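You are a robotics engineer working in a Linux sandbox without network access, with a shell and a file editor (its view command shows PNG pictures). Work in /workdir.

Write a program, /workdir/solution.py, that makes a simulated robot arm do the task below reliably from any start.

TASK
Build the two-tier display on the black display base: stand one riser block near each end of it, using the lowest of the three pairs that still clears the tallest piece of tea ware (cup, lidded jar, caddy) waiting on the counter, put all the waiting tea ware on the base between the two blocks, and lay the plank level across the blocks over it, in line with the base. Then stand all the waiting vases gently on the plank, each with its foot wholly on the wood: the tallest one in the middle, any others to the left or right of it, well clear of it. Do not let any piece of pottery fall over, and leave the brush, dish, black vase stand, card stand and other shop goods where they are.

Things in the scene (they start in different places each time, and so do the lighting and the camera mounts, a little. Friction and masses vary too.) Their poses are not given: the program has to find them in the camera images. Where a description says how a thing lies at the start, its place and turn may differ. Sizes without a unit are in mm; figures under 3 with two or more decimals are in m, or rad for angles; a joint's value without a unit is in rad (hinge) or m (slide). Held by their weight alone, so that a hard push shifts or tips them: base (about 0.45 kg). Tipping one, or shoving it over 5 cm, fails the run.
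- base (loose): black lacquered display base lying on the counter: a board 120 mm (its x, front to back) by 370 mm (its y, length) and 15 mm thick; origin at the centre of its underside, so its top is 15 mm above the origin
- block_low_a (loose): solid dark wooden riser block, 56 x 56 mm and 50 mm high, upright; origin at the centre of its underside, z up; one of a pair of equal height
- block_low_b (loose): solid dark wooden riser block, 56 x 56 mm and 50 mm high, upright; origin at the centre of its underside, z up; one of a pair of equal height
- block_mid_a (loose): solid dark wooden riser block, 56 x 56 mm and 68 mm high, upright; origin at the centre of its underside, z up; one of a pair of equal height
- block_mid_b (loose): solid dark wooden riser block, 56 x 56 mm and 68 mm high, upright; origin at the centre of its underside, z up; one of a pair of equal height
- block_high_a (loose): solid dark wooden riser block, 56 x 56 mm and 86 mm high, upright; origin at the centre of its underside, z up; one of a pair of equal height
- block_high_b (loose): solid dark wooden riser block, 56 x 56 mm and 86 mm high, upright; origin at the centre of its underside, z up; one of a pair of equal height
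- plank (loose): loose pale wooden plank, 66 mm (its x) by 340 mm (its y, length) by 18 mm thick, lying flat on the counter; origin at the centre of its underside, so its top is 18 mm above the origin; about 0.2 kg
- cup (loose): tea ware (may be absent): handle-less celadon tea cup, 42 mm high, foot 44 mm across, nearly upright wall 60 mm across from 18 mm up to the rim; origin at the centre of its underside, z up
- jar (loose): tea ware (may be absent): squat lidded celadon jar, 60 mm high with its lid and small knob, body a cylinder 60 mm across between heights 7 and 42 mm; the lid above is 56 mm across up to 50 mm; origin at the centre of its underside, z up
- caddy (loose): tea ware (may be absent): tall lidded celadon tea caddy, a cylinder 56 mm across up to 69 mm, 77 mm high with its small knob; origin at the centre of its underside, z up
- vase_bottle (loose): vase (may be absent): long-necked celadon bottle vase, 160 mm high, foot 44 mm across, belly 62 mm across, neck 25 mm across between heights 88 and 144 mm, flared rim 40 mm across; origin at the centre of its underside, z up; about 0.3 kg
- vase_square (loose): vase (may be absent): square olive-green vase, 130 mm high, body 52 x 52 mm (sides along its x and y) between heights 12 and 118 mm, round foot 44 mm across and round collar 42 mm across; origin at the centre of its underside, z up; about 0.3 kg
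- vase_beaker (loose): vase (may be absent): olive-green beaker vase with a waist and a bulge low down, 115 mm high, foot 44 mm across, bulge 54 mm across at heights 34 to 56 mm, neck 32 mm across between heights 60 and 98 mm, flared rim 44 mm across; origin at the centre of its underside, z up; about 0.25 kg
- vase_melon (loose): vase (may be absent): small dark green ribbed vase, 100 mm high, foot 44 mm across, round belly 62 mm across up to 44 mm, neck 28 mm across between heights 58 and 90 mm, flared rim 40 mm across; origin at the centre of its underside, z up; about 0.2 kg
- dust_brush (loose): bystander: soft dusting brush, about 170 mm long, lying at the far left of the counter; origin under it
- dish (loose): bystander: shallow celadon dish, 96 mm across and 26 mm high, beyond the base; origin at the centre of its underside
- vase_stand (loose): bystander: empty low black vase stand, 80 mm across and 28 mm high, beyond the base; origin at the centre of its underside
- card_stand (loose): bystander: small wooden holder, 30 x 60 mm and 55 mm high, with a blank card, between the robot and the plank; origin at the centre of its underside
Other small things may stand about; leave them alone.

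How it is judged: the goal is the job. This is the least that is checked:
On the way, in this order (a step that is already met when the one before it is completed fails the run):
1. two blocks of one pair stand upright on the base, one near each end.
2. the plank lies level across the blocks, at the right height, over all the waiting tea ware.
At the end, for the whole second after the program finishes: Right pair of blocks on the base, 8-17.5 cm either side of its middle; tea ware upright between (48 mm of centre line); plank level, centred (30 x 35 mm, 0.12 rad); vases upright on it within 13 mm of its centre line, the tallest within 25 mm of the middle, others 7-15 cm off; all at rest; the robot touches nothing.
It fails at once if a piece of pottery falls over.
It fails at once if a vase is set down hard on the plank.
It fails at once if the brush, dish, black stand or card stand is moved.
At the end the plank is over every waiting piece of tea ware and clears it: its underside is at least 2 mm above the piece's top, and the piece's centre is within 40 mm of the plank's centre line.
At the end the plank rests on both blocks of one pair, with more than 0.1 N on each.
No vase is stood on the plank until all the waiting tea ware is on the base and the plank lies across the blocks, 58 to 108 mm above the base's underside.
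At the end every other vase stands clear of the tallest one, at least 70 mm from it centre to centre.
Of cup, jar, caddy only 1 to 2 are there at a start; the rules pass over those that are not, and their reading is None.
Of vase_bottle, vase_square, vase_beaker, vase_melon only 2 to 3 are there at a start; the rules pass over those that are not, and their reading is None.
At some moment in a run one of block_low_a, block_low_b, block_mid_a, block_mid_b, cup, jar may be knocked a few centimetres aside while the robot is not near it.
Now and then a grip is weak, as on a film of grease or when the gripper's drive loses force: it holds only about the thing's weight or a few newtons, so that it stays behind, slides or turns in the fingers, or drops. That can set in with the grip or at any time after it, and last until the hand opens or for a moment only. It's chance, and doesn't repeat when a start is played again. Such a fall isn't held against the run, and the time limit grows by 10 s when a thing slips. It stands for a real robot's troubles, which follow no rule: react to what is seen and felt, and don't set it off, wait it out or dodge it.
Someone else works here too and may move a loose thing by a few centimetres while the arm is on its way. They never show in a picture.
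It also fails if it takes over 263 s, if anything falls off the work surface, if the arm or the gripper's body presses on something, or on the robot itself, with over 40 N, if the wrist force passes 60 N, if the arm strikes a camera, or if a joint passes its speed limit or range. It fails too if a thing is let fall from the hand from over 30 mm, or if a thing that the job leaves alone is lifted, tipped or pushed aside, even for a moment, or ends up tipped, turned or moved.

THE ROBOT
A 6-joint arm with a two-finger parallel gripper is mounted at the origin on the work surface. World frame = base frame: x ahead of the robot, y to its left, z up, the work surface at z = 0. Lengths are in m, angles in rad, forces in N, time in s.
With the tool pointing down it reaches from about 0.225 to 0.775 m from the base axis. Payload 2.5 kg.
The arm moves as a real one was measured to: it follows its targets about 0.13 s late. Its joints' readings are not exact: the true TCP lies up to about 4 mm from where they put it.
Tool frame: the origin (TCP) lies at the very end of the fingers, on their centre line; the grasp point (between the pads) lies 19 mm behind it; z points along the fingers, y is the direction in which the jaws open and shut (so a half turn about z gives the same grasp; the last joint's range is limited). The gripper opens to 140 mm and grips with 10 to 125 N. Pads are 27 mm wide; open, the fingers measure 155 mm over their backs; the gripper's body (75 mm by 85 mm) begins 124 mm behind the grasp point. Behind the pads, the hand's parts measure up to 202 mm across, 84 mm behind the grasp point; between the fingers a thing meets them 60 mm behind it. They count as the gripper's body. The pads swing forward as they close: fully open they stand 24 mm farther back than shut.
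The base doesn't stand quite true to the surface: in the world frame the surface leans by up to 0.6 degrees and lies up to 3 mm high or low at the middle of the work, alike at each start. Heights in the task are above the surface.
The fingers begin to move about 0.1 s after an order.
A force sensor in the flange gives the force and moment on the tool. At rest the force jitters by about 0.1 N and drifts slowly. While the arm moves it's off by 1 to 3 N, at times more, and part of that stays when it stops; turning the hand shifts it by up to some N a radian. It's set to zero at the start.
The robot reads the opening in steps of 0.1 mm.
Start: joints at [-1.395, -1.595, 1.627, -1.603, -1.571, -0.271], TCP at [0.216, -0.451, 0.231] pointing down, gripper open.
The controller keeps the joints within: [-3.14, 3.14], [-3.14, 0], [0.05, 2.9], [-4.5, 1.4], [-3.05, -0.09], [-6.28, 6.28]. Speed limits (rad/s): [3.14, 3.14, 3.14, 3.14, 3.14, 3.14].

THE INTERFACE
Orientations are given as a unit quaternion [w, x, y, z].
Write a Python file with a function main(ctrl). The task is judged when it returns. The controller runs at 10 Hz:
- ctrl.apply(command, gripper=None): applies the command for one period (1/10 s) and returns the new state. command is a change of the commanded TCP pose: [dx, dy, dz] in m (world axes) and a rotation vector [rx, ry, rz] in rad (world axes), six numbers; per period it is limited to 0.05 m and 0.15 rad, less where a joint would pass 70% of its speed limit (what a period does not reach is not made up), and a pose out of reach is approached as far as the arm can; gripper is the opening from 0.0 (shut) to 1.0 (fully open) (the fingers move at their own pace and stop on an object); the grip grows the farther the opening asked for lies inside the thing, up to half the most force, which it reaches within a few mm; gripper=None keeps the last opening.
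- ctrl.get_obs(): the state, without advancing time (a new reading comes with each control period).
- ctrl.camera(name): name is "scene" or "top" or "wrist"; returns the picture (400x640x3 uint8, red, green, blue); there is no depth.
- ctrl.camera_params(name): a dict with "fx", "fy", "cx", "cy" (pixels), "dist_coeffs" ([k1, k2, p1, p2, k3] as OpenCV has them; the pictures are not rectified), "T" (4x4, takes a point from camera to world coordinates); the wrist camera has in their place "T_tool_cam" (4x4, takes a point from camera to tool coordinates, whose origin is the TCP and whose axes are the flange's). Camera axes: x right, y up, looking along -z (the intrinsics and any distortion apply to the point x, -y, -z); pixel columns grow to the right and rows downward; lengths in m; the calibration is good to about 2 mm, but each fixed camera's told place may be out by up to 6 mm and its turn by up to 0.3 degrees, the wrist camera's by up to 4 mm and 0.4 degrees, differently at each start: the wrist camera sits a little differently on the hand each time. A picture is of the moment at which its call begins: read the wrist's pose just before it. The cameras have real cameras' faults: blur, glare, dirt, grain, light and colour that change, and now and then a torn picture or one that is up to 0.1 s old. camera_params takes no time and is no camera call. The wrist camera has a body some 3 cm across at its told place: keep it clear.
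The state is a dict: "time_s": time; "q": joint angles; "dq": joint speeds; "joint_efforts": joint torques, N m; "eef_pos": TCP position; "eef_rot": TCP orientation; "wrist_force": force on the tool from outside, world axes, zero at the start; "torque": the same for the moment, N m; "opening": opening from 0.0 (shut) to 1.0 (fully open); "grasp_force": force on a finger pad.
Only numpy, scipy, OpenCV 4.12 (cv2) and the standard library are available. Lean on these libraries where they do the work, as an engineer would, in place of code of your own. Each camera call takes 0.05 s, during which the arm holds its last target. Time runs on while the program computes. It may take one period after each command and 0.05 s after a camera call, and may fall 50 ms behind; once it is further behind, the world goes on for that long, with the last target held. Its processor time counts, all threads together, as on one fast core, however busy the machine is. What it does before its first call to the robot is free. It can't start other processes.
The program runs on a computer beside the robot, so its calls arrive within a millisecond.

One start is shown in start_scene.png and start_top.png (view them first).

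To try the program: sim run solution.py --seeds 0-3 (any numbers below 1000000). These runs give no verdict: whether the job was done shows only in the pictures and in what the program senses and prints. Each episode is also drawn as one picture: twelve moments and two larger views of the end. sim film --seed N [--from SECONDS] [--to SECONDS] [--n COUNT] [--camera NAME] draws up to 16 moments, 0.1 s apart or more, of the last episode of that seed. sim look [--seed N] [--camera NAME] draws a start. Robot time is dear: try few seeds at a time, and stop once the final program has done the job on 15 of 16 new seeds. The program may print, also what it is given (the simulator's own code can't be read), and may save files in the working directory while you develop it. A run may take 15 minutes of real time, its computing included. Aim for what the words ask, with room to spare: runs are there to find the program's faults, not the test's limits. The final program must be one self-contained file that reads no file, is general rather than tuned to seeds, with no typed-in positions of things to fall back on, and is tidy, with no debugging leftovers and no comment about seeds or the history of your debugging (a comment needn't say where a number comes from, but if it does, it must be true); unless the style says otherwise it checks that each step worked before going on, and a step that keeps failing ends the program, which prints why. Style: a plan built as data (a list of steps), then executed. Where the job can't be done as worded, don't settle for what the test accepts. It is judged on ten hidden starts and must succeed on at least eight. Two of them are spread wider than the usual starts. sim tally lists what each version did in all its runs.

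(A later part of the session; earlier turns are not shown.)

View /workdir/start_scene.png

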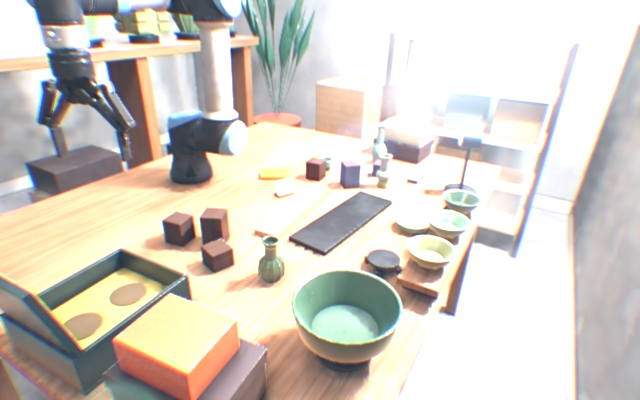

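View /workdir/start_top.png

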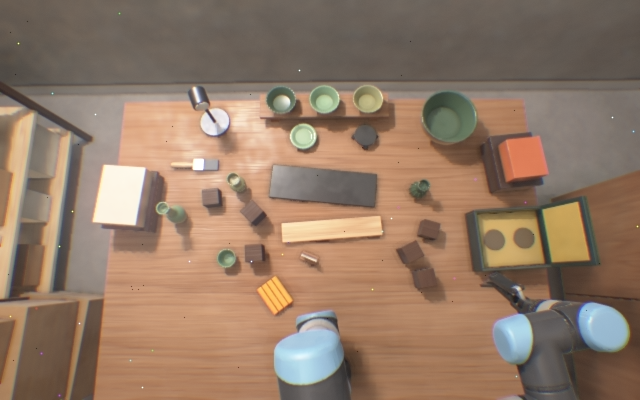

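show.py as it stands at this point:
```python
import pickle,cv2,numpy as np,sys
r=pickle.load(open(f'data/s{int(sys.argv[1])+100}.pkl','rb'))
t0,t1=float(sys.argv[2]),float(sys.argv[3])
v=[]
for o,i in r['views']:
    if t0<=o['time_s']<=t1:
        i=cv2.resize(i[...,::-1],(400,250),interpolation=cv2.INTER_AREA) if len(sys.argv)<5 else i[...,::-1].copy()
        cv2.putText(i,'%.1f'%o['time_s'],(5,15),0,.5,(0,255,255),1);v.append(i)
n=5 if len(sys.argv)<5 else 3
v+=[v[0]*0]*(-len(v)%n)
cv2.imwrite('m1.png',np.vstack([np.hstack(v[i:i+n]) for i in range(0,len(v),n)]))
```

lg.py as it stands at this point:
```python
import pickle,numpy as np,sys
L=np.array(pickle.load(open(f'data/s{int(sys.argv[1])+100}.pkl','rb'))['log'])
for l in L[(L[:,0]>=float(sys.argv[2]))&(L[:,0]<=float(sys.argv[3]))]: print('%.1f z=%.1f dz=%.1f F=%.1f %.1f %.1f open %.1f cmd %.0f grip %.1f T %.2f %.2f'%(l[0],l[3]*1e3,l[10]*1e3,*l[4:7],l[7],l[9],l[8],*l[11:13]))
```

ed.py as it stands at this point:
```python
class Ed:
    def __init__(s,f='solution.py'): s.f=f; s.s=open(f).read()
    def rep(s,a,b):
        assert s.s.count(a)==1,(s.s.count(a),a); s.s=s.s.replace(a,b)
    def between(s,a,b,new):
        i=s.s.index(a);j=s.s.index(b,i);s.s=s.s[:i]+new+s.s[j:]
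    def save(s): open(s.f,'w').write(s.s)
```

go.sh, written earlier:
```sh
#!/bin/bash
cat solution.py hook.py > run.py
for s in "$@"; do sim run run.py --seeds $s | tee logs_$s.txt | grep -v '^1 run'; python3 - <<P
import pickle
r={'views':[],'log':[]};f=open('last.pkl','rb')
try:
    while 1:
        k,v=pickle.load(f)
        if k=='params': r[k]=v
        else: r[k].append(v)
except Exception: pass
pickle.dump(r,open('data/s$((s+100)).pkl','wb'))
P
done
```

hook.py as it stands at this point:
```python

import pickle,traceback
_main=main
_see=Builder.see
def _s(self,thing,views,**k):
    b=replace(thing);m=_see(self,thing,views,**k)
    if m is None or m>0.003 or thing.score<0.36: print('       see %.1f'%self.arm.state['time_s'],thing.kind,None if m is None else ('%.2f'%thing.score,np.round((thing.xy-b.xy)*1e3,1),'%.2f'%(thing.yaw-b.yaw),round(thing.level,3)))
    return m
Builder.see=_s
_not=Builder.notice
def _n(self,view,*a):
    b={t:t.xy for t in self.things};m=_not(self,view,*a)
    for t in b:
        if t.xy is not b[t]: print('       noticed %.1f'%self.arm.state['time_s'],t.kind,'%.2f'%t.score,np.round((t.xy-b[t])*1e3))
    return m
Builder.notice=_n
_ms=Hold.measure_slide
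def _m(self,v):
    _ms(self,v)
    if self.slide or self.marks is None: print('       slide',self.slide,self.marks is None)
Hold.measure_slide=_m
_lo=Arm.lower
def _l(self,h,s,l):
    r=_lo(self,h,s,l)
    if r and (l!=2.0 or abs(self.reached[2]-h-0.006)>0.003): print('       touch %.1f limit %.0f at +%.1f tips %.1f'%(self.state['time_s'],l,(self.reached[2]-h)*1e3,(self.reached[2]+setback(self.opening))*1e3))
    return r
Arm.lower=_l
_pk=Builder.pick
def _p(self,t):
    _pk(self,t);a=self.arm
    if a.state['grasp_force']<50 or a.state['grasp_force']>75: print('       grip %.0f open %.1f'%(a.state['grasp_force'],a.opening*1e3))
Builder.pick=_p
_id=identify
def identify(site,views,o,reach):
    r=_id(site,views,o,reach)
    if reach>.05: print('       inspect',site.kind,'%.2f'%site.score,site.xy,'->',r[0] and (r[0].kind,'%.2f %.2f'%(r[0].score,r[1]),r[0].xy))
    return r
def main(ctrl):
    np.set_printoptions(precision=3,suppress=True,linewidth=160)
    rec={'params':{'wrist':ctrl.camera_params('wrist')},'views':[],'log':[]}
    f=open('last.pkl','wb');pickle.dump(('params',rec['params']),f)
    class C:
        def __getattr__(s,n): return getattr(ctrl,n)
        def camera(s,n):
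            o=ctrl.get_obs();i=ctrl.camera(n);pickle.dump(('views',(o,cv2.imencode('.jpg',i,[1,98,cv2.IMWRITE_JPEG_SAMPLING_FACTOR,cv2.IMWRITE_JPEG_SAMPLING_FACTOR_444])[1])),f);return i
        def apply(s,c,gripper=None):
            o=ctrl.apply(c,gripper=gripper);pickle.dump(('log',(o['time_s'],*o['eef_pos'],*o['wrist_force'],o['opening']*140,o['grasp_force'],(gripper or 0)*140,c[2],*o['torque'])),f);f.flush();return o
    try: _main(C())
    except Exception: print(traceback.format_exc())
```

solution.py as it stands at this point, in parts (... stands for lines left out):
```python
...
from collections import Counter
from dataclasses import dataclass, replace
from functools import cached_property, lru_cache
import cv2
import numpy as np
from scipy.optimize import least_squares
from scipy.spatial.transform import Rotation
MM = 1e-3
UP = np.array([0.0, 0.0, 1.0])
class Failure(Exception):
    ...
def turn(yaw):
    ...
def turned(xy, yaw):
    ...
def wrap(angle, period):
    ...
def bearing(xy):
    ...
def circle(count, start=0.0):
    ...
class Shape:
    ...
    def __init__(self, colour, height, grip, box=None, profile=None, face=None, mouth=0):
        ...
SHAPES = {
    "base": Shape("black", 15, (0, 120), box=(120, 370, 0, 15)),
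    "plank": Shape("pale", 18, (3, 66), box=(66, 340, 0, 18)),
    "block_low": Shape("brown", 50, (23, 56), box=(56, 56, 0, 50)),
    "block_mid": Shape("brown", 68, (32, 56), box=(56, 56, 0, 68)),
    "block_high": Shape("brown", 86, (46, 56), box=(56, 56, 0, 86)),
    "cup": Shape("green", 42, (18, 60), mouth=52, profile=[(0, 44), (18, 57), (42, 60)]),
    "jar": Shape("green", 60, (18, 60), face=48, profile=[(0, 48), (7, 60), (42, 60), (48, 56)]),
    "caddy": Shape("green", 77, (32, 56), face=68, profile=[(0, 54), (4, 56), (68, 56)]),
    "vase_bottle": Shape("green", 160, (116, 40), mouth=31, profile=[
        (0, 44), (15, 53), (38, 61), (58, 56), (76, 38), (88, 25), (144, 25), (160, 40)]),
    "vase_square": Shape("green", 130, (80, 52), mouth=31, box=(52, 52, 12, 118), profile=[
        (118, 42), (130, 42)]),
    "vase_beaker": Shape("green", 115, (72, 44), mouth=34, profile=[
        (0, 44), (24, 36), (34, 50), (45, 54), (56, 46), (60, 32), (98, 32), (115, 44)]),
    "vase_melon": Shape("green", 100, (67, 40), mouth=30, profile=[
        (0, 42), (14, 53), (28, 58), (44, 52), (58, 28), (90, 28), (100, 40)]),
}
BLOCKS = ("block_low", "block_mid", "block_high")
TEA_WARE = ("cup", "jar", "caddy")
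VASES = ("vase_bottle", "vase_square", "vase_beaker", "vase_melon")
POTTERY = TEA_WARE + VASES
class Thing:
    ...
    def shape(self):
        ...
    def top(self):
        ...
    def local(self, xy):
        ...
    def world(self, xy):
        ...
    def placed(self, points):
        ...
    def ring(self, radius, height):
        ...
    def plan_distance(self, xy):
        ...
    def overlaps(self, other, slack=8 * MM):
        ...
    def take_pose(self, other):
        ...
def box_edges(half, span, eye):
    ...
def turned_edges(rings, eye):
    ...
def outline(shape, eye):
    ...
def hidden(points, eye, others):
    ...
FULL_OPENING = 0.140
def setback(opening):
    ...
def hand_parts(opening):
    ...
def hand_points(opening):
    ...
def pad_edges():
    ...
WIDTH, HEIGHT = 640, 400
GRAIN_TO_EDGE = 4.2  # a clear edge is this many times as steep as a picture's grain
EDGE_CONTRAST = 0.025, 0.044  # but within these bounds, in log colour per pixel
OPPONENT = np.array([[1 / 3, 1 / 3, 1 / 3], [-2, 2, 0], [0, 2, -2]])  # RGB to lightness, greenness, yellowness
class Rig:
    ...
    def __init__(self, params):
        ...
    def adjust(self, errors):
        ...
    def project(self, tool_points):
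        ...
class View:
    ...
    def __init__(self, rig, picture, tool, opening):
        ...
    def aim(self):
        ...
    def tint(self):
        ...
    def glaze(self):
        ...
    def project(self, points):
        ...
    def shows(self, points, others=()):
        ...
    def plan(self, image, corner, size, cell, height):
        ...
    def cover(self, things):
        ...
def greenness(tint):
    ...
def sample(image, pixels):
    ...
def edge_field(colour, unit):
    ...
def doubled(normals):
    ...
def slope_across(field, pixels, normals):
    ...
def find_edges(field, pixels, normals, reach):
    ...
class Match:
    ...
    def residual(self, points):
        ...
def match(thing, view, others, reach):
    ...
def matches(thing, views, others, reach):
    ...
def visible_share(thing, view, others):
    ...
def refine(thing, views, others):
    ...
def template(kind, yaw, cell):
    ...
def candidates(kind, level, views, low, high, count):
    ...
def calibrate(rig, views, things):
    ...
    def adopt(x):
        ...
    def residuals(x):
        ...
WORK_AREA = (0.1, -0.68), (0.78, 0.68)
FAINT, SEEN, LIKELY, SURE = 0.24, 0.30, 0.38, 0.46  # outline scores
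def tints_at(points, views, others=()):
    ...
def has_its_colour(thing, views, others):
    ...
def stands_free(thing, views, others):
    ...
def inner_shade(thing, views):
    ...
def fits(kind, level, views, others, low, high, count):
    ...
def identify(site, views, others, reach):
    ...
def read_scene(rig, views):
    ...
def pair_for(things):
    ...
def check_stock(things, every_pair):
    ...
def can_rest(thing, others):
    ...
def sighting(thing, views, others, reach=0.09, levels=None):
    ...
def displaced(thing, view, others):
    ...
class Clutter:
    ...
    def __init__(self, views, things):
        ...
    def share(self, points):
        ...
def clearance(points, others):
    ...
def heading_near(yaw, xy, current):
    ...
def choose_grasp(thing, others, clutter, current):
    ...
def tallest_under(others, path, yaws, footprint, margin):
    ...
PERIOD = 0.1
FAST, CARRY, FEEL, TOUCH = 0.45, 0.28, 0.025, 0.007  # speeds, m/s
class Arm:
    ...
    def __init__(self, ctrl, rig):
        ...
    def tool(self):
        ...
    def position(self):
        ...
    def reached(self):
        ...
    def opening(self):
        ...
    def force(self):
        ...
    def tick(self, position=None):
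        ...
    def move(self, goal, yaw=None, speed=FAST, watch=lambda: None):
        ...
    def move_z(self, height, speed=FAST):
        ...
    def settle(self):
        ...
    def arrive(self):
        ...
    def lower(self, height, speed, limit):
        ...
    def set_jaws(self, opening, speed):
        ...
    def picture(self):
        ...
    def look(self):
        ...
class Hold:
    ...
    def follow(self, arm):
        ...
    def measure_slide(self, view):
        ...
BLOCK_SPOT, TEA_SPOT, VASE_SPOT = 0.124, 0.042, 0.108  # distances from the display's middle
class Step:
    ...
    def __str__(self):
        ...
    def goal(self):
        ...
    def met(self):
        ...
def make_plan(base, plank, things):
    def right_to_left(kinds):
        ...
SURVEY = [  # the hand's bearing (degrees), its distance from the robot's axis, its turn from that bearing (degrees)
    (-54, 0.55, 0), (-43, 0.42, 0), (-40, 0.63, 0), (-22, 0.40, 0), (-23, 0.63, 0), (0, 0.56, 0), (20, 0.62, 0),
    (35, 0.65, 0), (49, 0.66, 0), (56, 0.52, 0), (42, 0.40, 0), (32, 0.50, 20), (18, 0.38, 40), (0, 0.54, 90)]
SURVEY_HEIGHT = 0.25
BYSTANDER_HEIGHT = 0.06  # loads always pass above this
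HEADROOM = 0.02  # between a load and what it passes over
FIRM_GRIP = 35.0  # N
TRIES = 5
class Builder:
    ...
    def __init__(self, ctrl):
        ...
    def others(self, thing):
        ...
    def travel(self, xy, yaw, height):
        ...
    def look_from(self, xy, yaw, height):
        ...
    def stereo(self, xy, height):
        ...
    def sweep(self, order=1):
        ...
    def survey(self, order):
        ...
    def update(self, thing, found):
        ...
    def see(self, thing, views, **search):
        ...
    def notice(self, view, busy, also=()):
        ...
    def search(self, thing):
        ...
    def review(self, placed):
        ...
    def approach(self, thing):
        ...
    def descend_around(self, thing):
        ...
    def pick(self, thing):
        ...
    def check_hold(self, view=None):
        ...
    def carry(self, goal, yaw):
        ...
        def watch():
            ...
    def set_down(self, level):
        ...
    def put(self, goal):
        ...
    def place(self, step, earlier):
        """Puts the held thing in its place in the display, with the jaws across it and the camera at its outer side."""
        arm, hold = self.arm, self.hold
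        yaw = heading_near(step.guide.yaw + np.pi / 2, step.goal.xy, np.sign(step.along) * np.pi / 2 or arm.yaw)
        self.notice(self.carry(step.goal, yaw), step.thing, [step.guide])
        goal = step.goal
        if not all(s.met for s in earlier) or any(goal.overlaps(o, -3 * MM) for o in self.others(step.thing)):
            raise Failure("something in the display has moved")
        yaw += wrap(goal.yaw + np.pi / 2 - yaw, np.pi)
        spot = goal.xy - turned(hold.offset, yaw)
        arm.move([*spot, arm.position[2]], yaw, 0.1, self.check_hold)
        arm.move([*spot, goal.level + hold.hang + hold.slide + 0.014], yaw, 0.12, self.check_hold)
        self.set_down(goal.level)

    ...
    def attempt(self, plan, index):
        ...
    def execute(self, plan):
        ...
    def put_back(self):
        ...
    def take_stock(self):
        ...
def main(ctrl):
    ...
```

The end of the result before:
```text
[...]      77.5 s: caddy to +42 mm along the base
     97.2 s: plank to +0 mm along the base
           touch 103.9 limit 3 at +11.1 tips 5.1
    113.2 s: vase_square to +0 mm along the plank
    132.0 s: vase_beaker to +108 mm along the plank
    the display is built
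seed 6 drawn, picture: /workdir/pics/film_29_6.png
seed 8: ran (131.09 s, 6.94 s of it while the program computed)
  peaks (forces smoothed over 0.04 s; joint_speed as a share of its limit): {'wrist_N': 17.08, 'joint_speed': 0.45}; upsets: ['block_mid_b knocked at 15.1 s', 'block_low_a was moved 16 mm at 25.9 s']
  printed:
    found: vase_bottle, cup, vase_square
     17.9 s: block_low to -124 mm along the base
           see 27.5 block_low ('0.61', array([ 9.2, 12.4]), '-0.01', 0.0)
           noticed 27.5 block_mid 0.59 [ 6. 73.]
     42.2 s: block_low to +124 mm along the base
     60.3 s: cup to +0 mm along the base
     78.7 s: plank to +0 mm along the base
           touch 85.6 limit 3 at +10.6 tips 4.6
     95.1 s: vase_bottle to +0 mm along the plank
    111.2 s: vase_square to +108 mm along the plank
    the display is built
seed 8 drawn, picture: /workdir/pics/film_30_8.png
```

```bash
cd /workdir; cat > ends.py <<'E'
import cv2,numpy as np,sys,glob,re
ims=[]
for s in sys.argv[1:]:
    f=max(glob.glob(f'pics/film_*_{s}.png'),key=lambda p:int(p.split('_')[1]));i=cv2.imread(f)
    a=i[675:,150:450].copy();b=cv2.resize(i[490:640,1000:1150],(450,450),interpolation=cv2.INTER_CUBIC)[:,60:390]
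    c=np.hstack([a,b]);cv2.putText(c,s,(5,40),0,1,(0,255,255),2);ims.append(c)
n=3 if len(ims)>4 else 2
ims+=[ims[0]*0]*(-len(ims)%n)
cv2.imwrite('m2.png',np.vstack([np.hstack(ims[i:i+n]) for i in range(0,len(ims),n)]))
E
python3 ends.py 0 2 3 5 6 8; python3 show.py 2 48 58 big;  python3 lg.py 2 56 60 | awk 'NR%2==0'
```

View /workdir/m2.png

View /workdir/m1.png

```text
56.2 z=55.7 dz=-0.7 F=-2.1 1.5 -0.7 open 54.0 cmd 36 grip 62.4 T -0.01 -0.03
56.4 z=54.3 dz=-0.7 F=-1.7 1.2 -1.3 open 54.0 cmd 36 grip 62.4 T 0.00 -0.02
56.6 z=53.0 dz=-0.7 F=-2.2 1.8 -0.9 open 54.0 cmd 36 grip 62.4 T -0.01 -0.01
56.8 z=51.5 dz=-0.7 F=-2.2 0.5 -1.4 open 54.0 cmd 36 grip 62.4 T 0.00 -0.02
57.0 z=50.1 dz=-0.7 F=-1.4 1.1 -1.3 open 54.0 cmd 36 grip 62.4 T -0.00 -0.01
57.2 z=48.8 dz=-0.7 F=-2.0 1.1 -1.3 open 54.0 cmd 36 grip 62.4 T -0.01 -0.01
57.4 z=47.4 dz=-0.7 F=-1.8 1.1 -0.9 open 54.0 cmd 36 grip 62.4 T -0.00 -0.03
57.6 z=45.9 dz=-0.7 F=-2.1 1.8 -0.9 open 54.0 cmd 36 grip 62.4 T -0.01 -0.03
57.8 z=44.6 dz=-0.7 F=-2.0 2.0 -0.7 open 54.0 cmd 36 grip 62.4 T -0.00 -0.02
58.0 z=43.2 dz=-0.7 F=-3.2 1.2 -0.5 open 54.0 cmd 36 grip 62.4 T -0.00 -0.04
58.2 z=41.8 dz=-0.7 F=-2.1 1.6 -1.4 open 54.0 cmd 36 grip 62.4 T -0.00 -0.02
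58.4 z=40.3 dz=-0.7 F=-1.9 1.0 -1.0 open 54.0 cmd 36 grip 62.4 T -0.00 -0.03
58.6 z=39.0 dz=-0.7 F=-1.8 1.6 -0.5 open 54.0 cmd 36 grip 62.4 T -0.01 -0.04
58.8 z=37.5 dz=-0.7 F=-2.6 1.7 -0.9 open 54.0 cmd 36 grip 62.4 T -0.01 -0.03
59.0 z=36.1 dz=-0.7 F=-2.2 1.7 -1.4 open 54.0 cmd 36 grip 62.4 T -0.00 -0.02
59.2 z=35.1 dz=-0.7 F=-3.3 1.6 4.6 open 54.0 cmd 36 grip 63.0 T -0.05 0.28
59.4 z=35.2 dz=0.0 F=-1.8 1.8 0.4 open 54.0 cmd 36 grip 62.5 T 0.06 -0.14
59.6 z=35.3 dz=0.0 F=-1.3 1.4 -0.2 open 54.0 cmd 59 grip 62.4 T 0.02 -0.10
59.8 z=35.3 dz=0.0 F=-1.6 1.6 0.2 open 63.0 cmd 68 grip 0.0 T 0.01 -0.02
60.0 z=35.4 dz=0.0 F=-1.5 1.4 0.3 open 71.9 cmd 72 grip 0.0 T -0.00 -0.02
```

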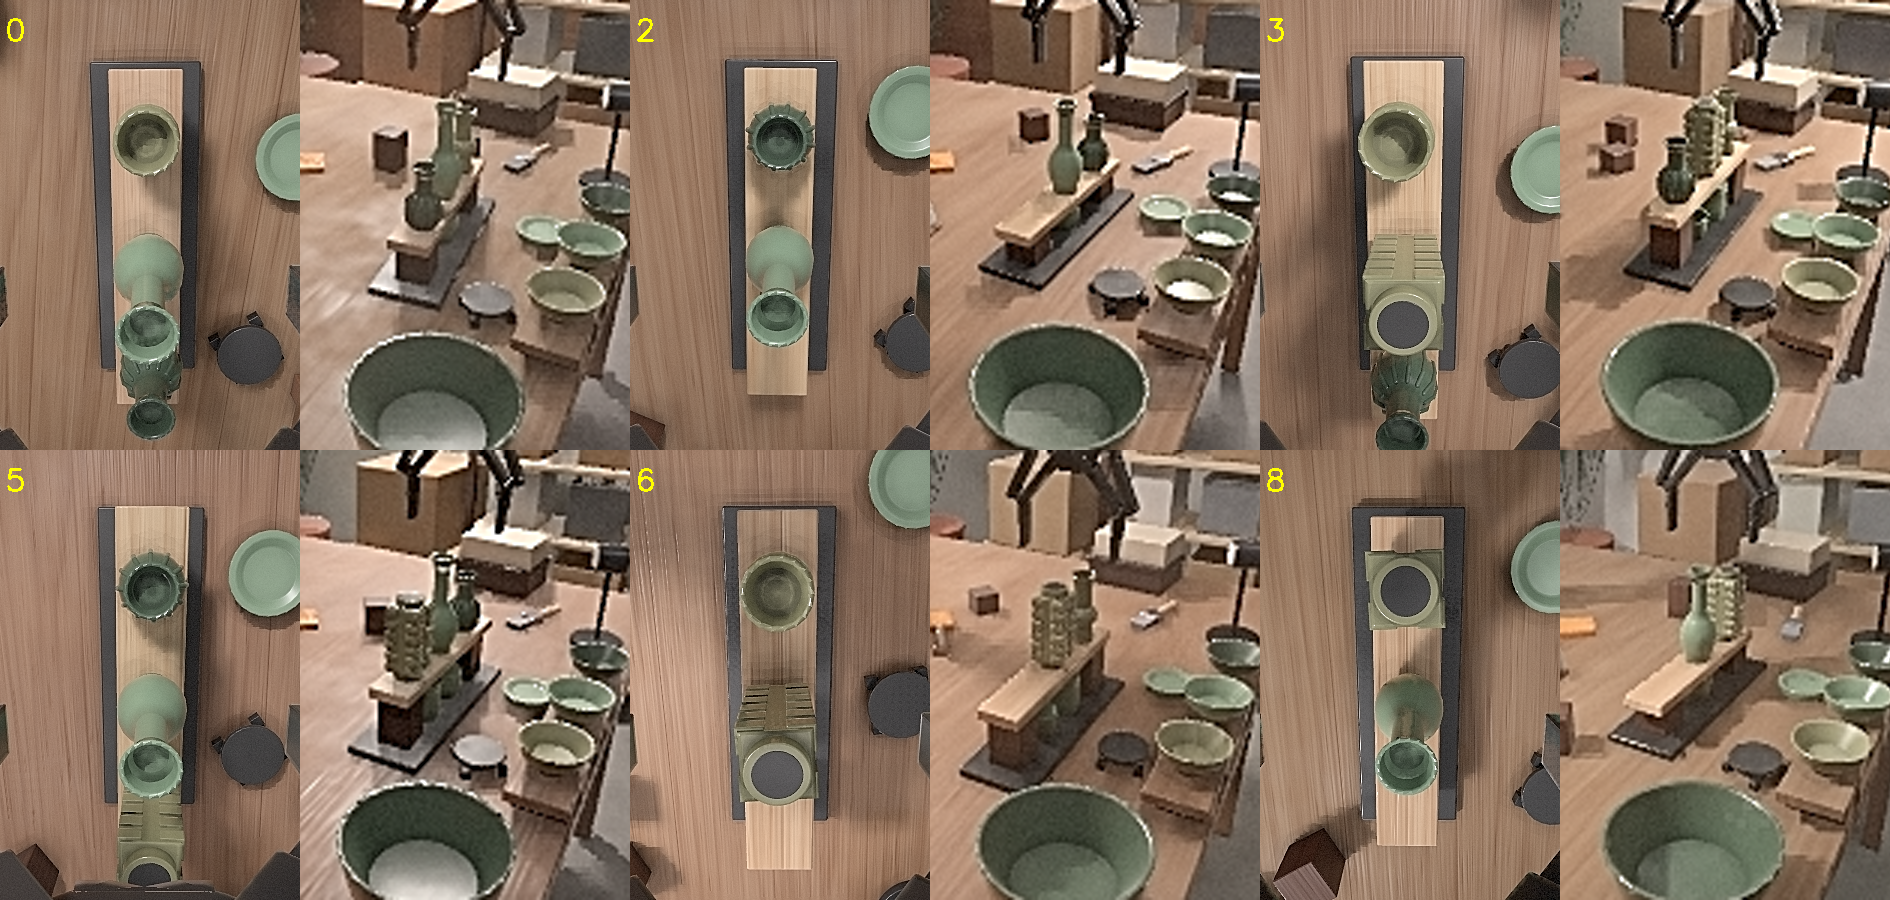

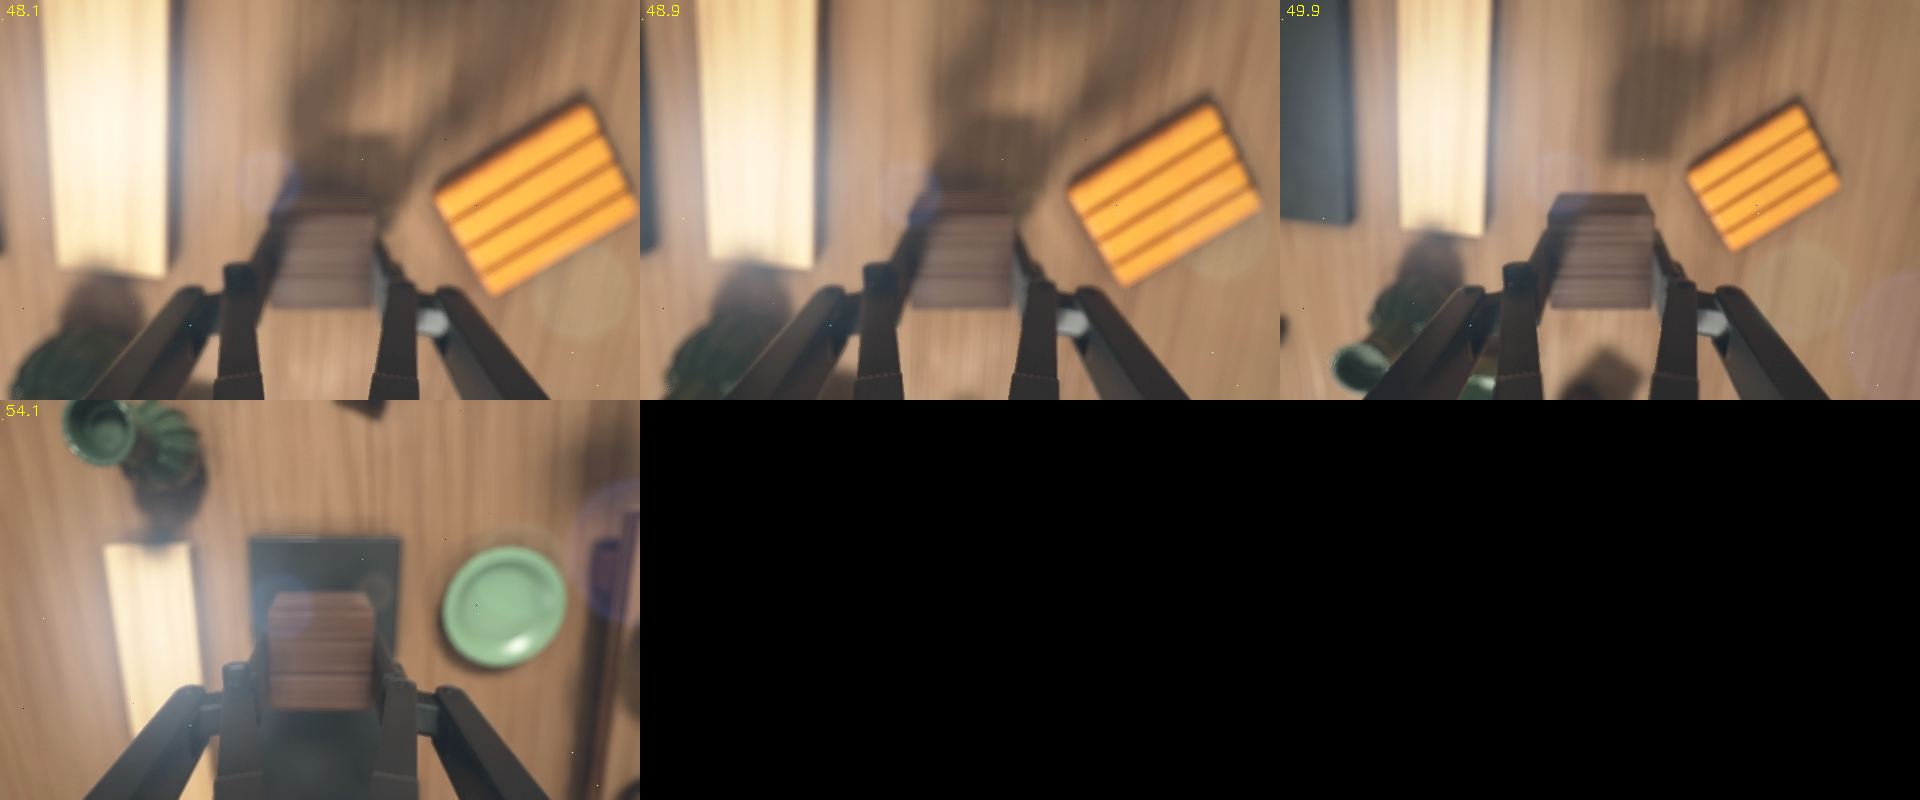

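```bash
cd /workdir; python3 - <<'E'
from ed import Ed
e=Ed()
e.rep("        self.notice(self.carry(step.goal, yaw), step.thing, [step.guide])\n","""        view = self.carry(step.goal, yaw)
        self.notice(view, step.thing, [step.guide])
""")
e.rep("""        yaw += wrap(goal.yaw + np.pi / 2 - yaw, np.pi)
""","""        close_up = refine(replace(step.guide), [view], self.others(step.guide))
        if close_up.score > SURE:  # seen from this very pose, the guide's centre line is free of the arm's errors
            goal.xy = close_up.world([0, close_up.local(goal.xy)[1]])
        yaw += wrap(goal.yaw + np.pi / 2 - yaw, np.pi)
""")
e.save()
e=Ed('hook.py')
e.rep("_id=identify","""_sd=Builder.set_down
def _d(self,l):
    t=self.hold.thing;self.check_hold()
    if t.kind in VASES: print('       aim',np.round(self.plank.local(t.xy)*1e3,1))
    _sd(self,l)
Builder.set_down=_d
_rv=Builder.review
def _r(self,p):
    _rv(self,p)
    if p.kind in VASES: print('       ended',np.round(self.plank.local(p.xy)*1e3,1))
Builder.review=_r
_id=identify""")
e.rep("m>0.003 or thing.score<0.36","m>0.0045 or thing.score<0.34")
e.save()
E
time ./go.sh 12 13 14 15 16 17
```

```text
seed 12: ran (153.07 s, 7.12 s of it while the program computed)
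  peaks (forces smoothed over 0.04 s; joint_speed as a share of its limit): {'wrist_N': 21.91, 'joint_speed': 0.54}; upsets: ['block_low_b knocked at 14.6 s']
  printed:
    found: caddy, jar, vase_beaker, vase_bottle
     18.1 s: block_high to -124 mm along the base
     42.1 s: block_high to +124 mm along the base
     62.3 s: caddy to -42 mm along the base
     82.4 s: jar to +42 mm along the base
    102.4 s: plank to +0 mm along the base
           touch 109.3 limit 3 at +10.8 tips 4.8
    118.7 s: vase_bottle to +0 mm along the plank
           noticed 120.6 block_low 0.56 [75. 10.]
           aim [-0.2  0.1]
           ended [-1.2 -0.4]
    136.0 s: vase_beaker to +108 mm along the plank
           aim [ -0. 108.]
           ended [ -1.4 108.4]
    the display is built
seed 12 drawn, picture: /workdir/pics/film_31_12.png
seed 13: stopped at 263.01 s: out of time (263.01 s, 9.64 s of it while the program computed)
  peaks (forces smoothed over 0.04 s; joint_speed as a share of its limit): {'wrist_N': 12.87, 'joint_speed': 0.52}; upsets: ['block_low_a was moved 32 mm at 1.5 s', 'block_low_a knocked at 46.8 s']
  printed:
    found: jar, vase_bottle, cup, vase_melon
     18.1 s: block_mid to -124 mm along the base
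     42.6 s: block_mid to +124 mm along the base
     60.6 s: cup to -42 mm along the base
     78.7 s: jar to +42 mm along the base
     98.5 s: plank to +0 mm along the base
           touch 104.8 limit 3 at +11.0 tips 5.0
           noticed 113.9 block_mid 0.45 [22. 25.]
    113.9 s: block_mid to +124 mm along the base
           see 131.4 block_mid ('0.56', array([-21.1, -24.3]), '0.03', 0.015)
    145.9 s: plank to +0 mm along the base
           touch 152.2 limit 3 at +11.1 tips 5.1
           noticed 163.2 block_mid 0.51 [25. 25.]
    163.2 s: block_mid to +124 mm along the base
           see 180.7 block_mid ('0.58', array([-23.6, -24.5]), '0.01', 0.015)
    195.0 s: plank to +0 mm along the base
           touch 201.4 limit 3 at +11.0 tips 5.0
           noticed 210.6 block_mid 0.55 [24. 25.]
    210.6 s: block_mid to +124 mm along the base
           see 228.2 block_mid ('0.57', array([-23.1, -25. ]), '0.00', 0.015)
    242.5 s: plank to +0 mm along the base
           touch 248.8 limit 3 at +11.0 tips 5.0
    258.3 s: vase_bottle to +0 mm along the plank
seed 13 drawn, picture: /workdir/pics/film_32_13.png
seed 14: ran (138.73 s, 6.38 s of it while the program computed)
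  peaks (forces smoothed over 0.04 s; joint_speed as a share of its limit): {'wrist_N': 14.58, 'joint_speed': 0.46}; upsets: ['block_mid_b knocked at 46.0 s']
  printed:
           inspect block_mid 0.30 [0.417 0.037] -> ('block_high', '0.30 0.01', array([0.427, 0.025]))
    found: jar, vase_square, vase_bottle
     26.8 s: block_mid to -124 mm along the base
     47.3 s: block_mid to +124 mm along the base
           see 49.3 block_mid ('0.46', array([-30. ,  28.7]), '-0.01', 0.0)
     65.9 s: jar to +0 mm along the base
     84.6 s: plank to +0 mm along the base
           touch 91.5 limit 3 at +10.5 tips 4.5
    101.1 s: vase_bottle to +0 mm along the plank
           aim [-0.2  0.1]
           ended [-0.5 -0.3]
    118.7 s: vase_square to +108 mm along the plank
           aim [ -0.  108.1]
           ended [ -0.4 108.4]
    the display is built
seed 14 drawn, picture: /workdir/pics/film_33_14.png
seed 15: ran (156.53 s, 6.63 s of it while the program computed)
  peaks (forces smoothed over 0.04 s; joint_speed as a share of its limit): {'wrist_N': 15.76, 'joint_speed': 0.51}; upsets: ['cup knocked at 32.9 s']
  printed:
           inspect block_high 0.53 [0.385 0.239] -> ('block_high', '0.58 0.13', array([0.385, 0.239]))
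    found: vase_square, cup, jar, vase_beaker
     26.4 s: block_mid to -124 mm along the base
     44.5 s: block_mid to +124 mm along the base
     63.6 s: cup to -42 mm along the base
           see 65.5 cup ('0.33', array([ 65.6, -40.8]), '0.00', 0.0)
           see 68.0 cup ('0.32', array([0.2, 0.3]), '0.00', 0.0)
           touch 81.1 limit 2 at +2.9 tips 31.1
     83.9 s: jar to +42 mm along the base
    103.4 s: plank to +0 mm along the base
           touch 109.8 limit 3 at +13.2 tips 7.2
    119.1 s: vase_square to +0 mm along the plank
           aim [-0.2  0. ]
           ended [-1.8 -1.2]
    135.7 s: vase_beaker to -108 mm along the plank
           see 137.3 vase_beaker ('0.45', array([-4.4, -5. ]), '0.00', 0.0)
           aim [   0.2 -107.9]
           see 154.9 vase_square ('0.68', array([1.7, 7.5]), '-0.02', 0.101)
           ended [  -3.  -107.2]
    the display is built
seed 15 drawn, picture: /workdir/pics/film_34_15.png
seed 16: ran (129.88 s, 5.68 s of it while the program computed)
  peaks (forces smoothed over 0.04 s; joint_speed as a share of its limit): {'wrist_N': 15.29, 'joint_speed': 0.54}; upsets: ['block_low_a was moved 20 mm at 10.2 s']
  printed:
    found: jar, vase_melon, vase_square
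     17.9 s: block_mid to -124 mm along the base
     42.2 s: block_mid to +124 mm along the base
     61.8 s: jar to +0 mm along the base
     79.7 s: plank to +0 mm along the base
           touch 86.2 limit 3 at +11.3 tips 5.3
     96.0 s: vase_square to +0 mm along the plank
           aim [-0.2  0. ]
           ended [-0.5 -0.5]
    113.3 s: vase_melon to +108 mm along the plank
           aim [  0.5 108. ]
           ended [  1.8 109.6]
    the display is built
seed 16 drawn, picture: /workdir/pics/film_35_16.png
seed 17: ran (150.97 s, 7.07 s of it while the program computed)
  peaks (forces smoothed over 0.04 s; joint_speed as a share of its limit): {'wrist_N': 17.64, 'joint_speed': 0.49}; upsets: ['block_mid_b knocked at 38.8 s']
  printed:
    found: vase_square, jar, vase_beaker, vase_bottle
     17.9 s: block_mid to -124 mm along the base
     41.4 s: block_mid to +124 mm along the base
           see 43.2 block_mid ('0.57', array([-57. ,   7.4]), '0.01', 0.0)
     61.1 s: jar to +0 mm along the base
           touch 75.8 limit 4 at +1.4 tips 39.5
     78.6 s: plank to +0 mm along the base
           touch 85.3 limit 3 at +10.6 tips 4.6
     94.7 s: vase_bottle to +0 mm along the plank
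           grip 43 open 34.5
           aim [-0.2 -0. ]
           ended [-1.3 -0.4]
    110.8 s: vase_beaker to -108 mm along the plank
           aim [  -1.2 -107.9]
           see 130.4 vase_bottle ('0.47', array([2. , 5.2]), '0.03', 0.101)
           ended [   0.3 -106.1]
    130.4 s: vase_square to +108 mm along the plank
           aim [  0.3 108. ]
           see 149.4 vase_bottle ('0.58', array([-1.2, -5.2]), '-0.00', 0.101)
           ended [ -2.2 106.2]
    the display is built
seed 17 drawn, picture: /workdir/pics/film_36_17.png

real	12m55.737s
user	0m3.486s
sys	0m0.459s
```

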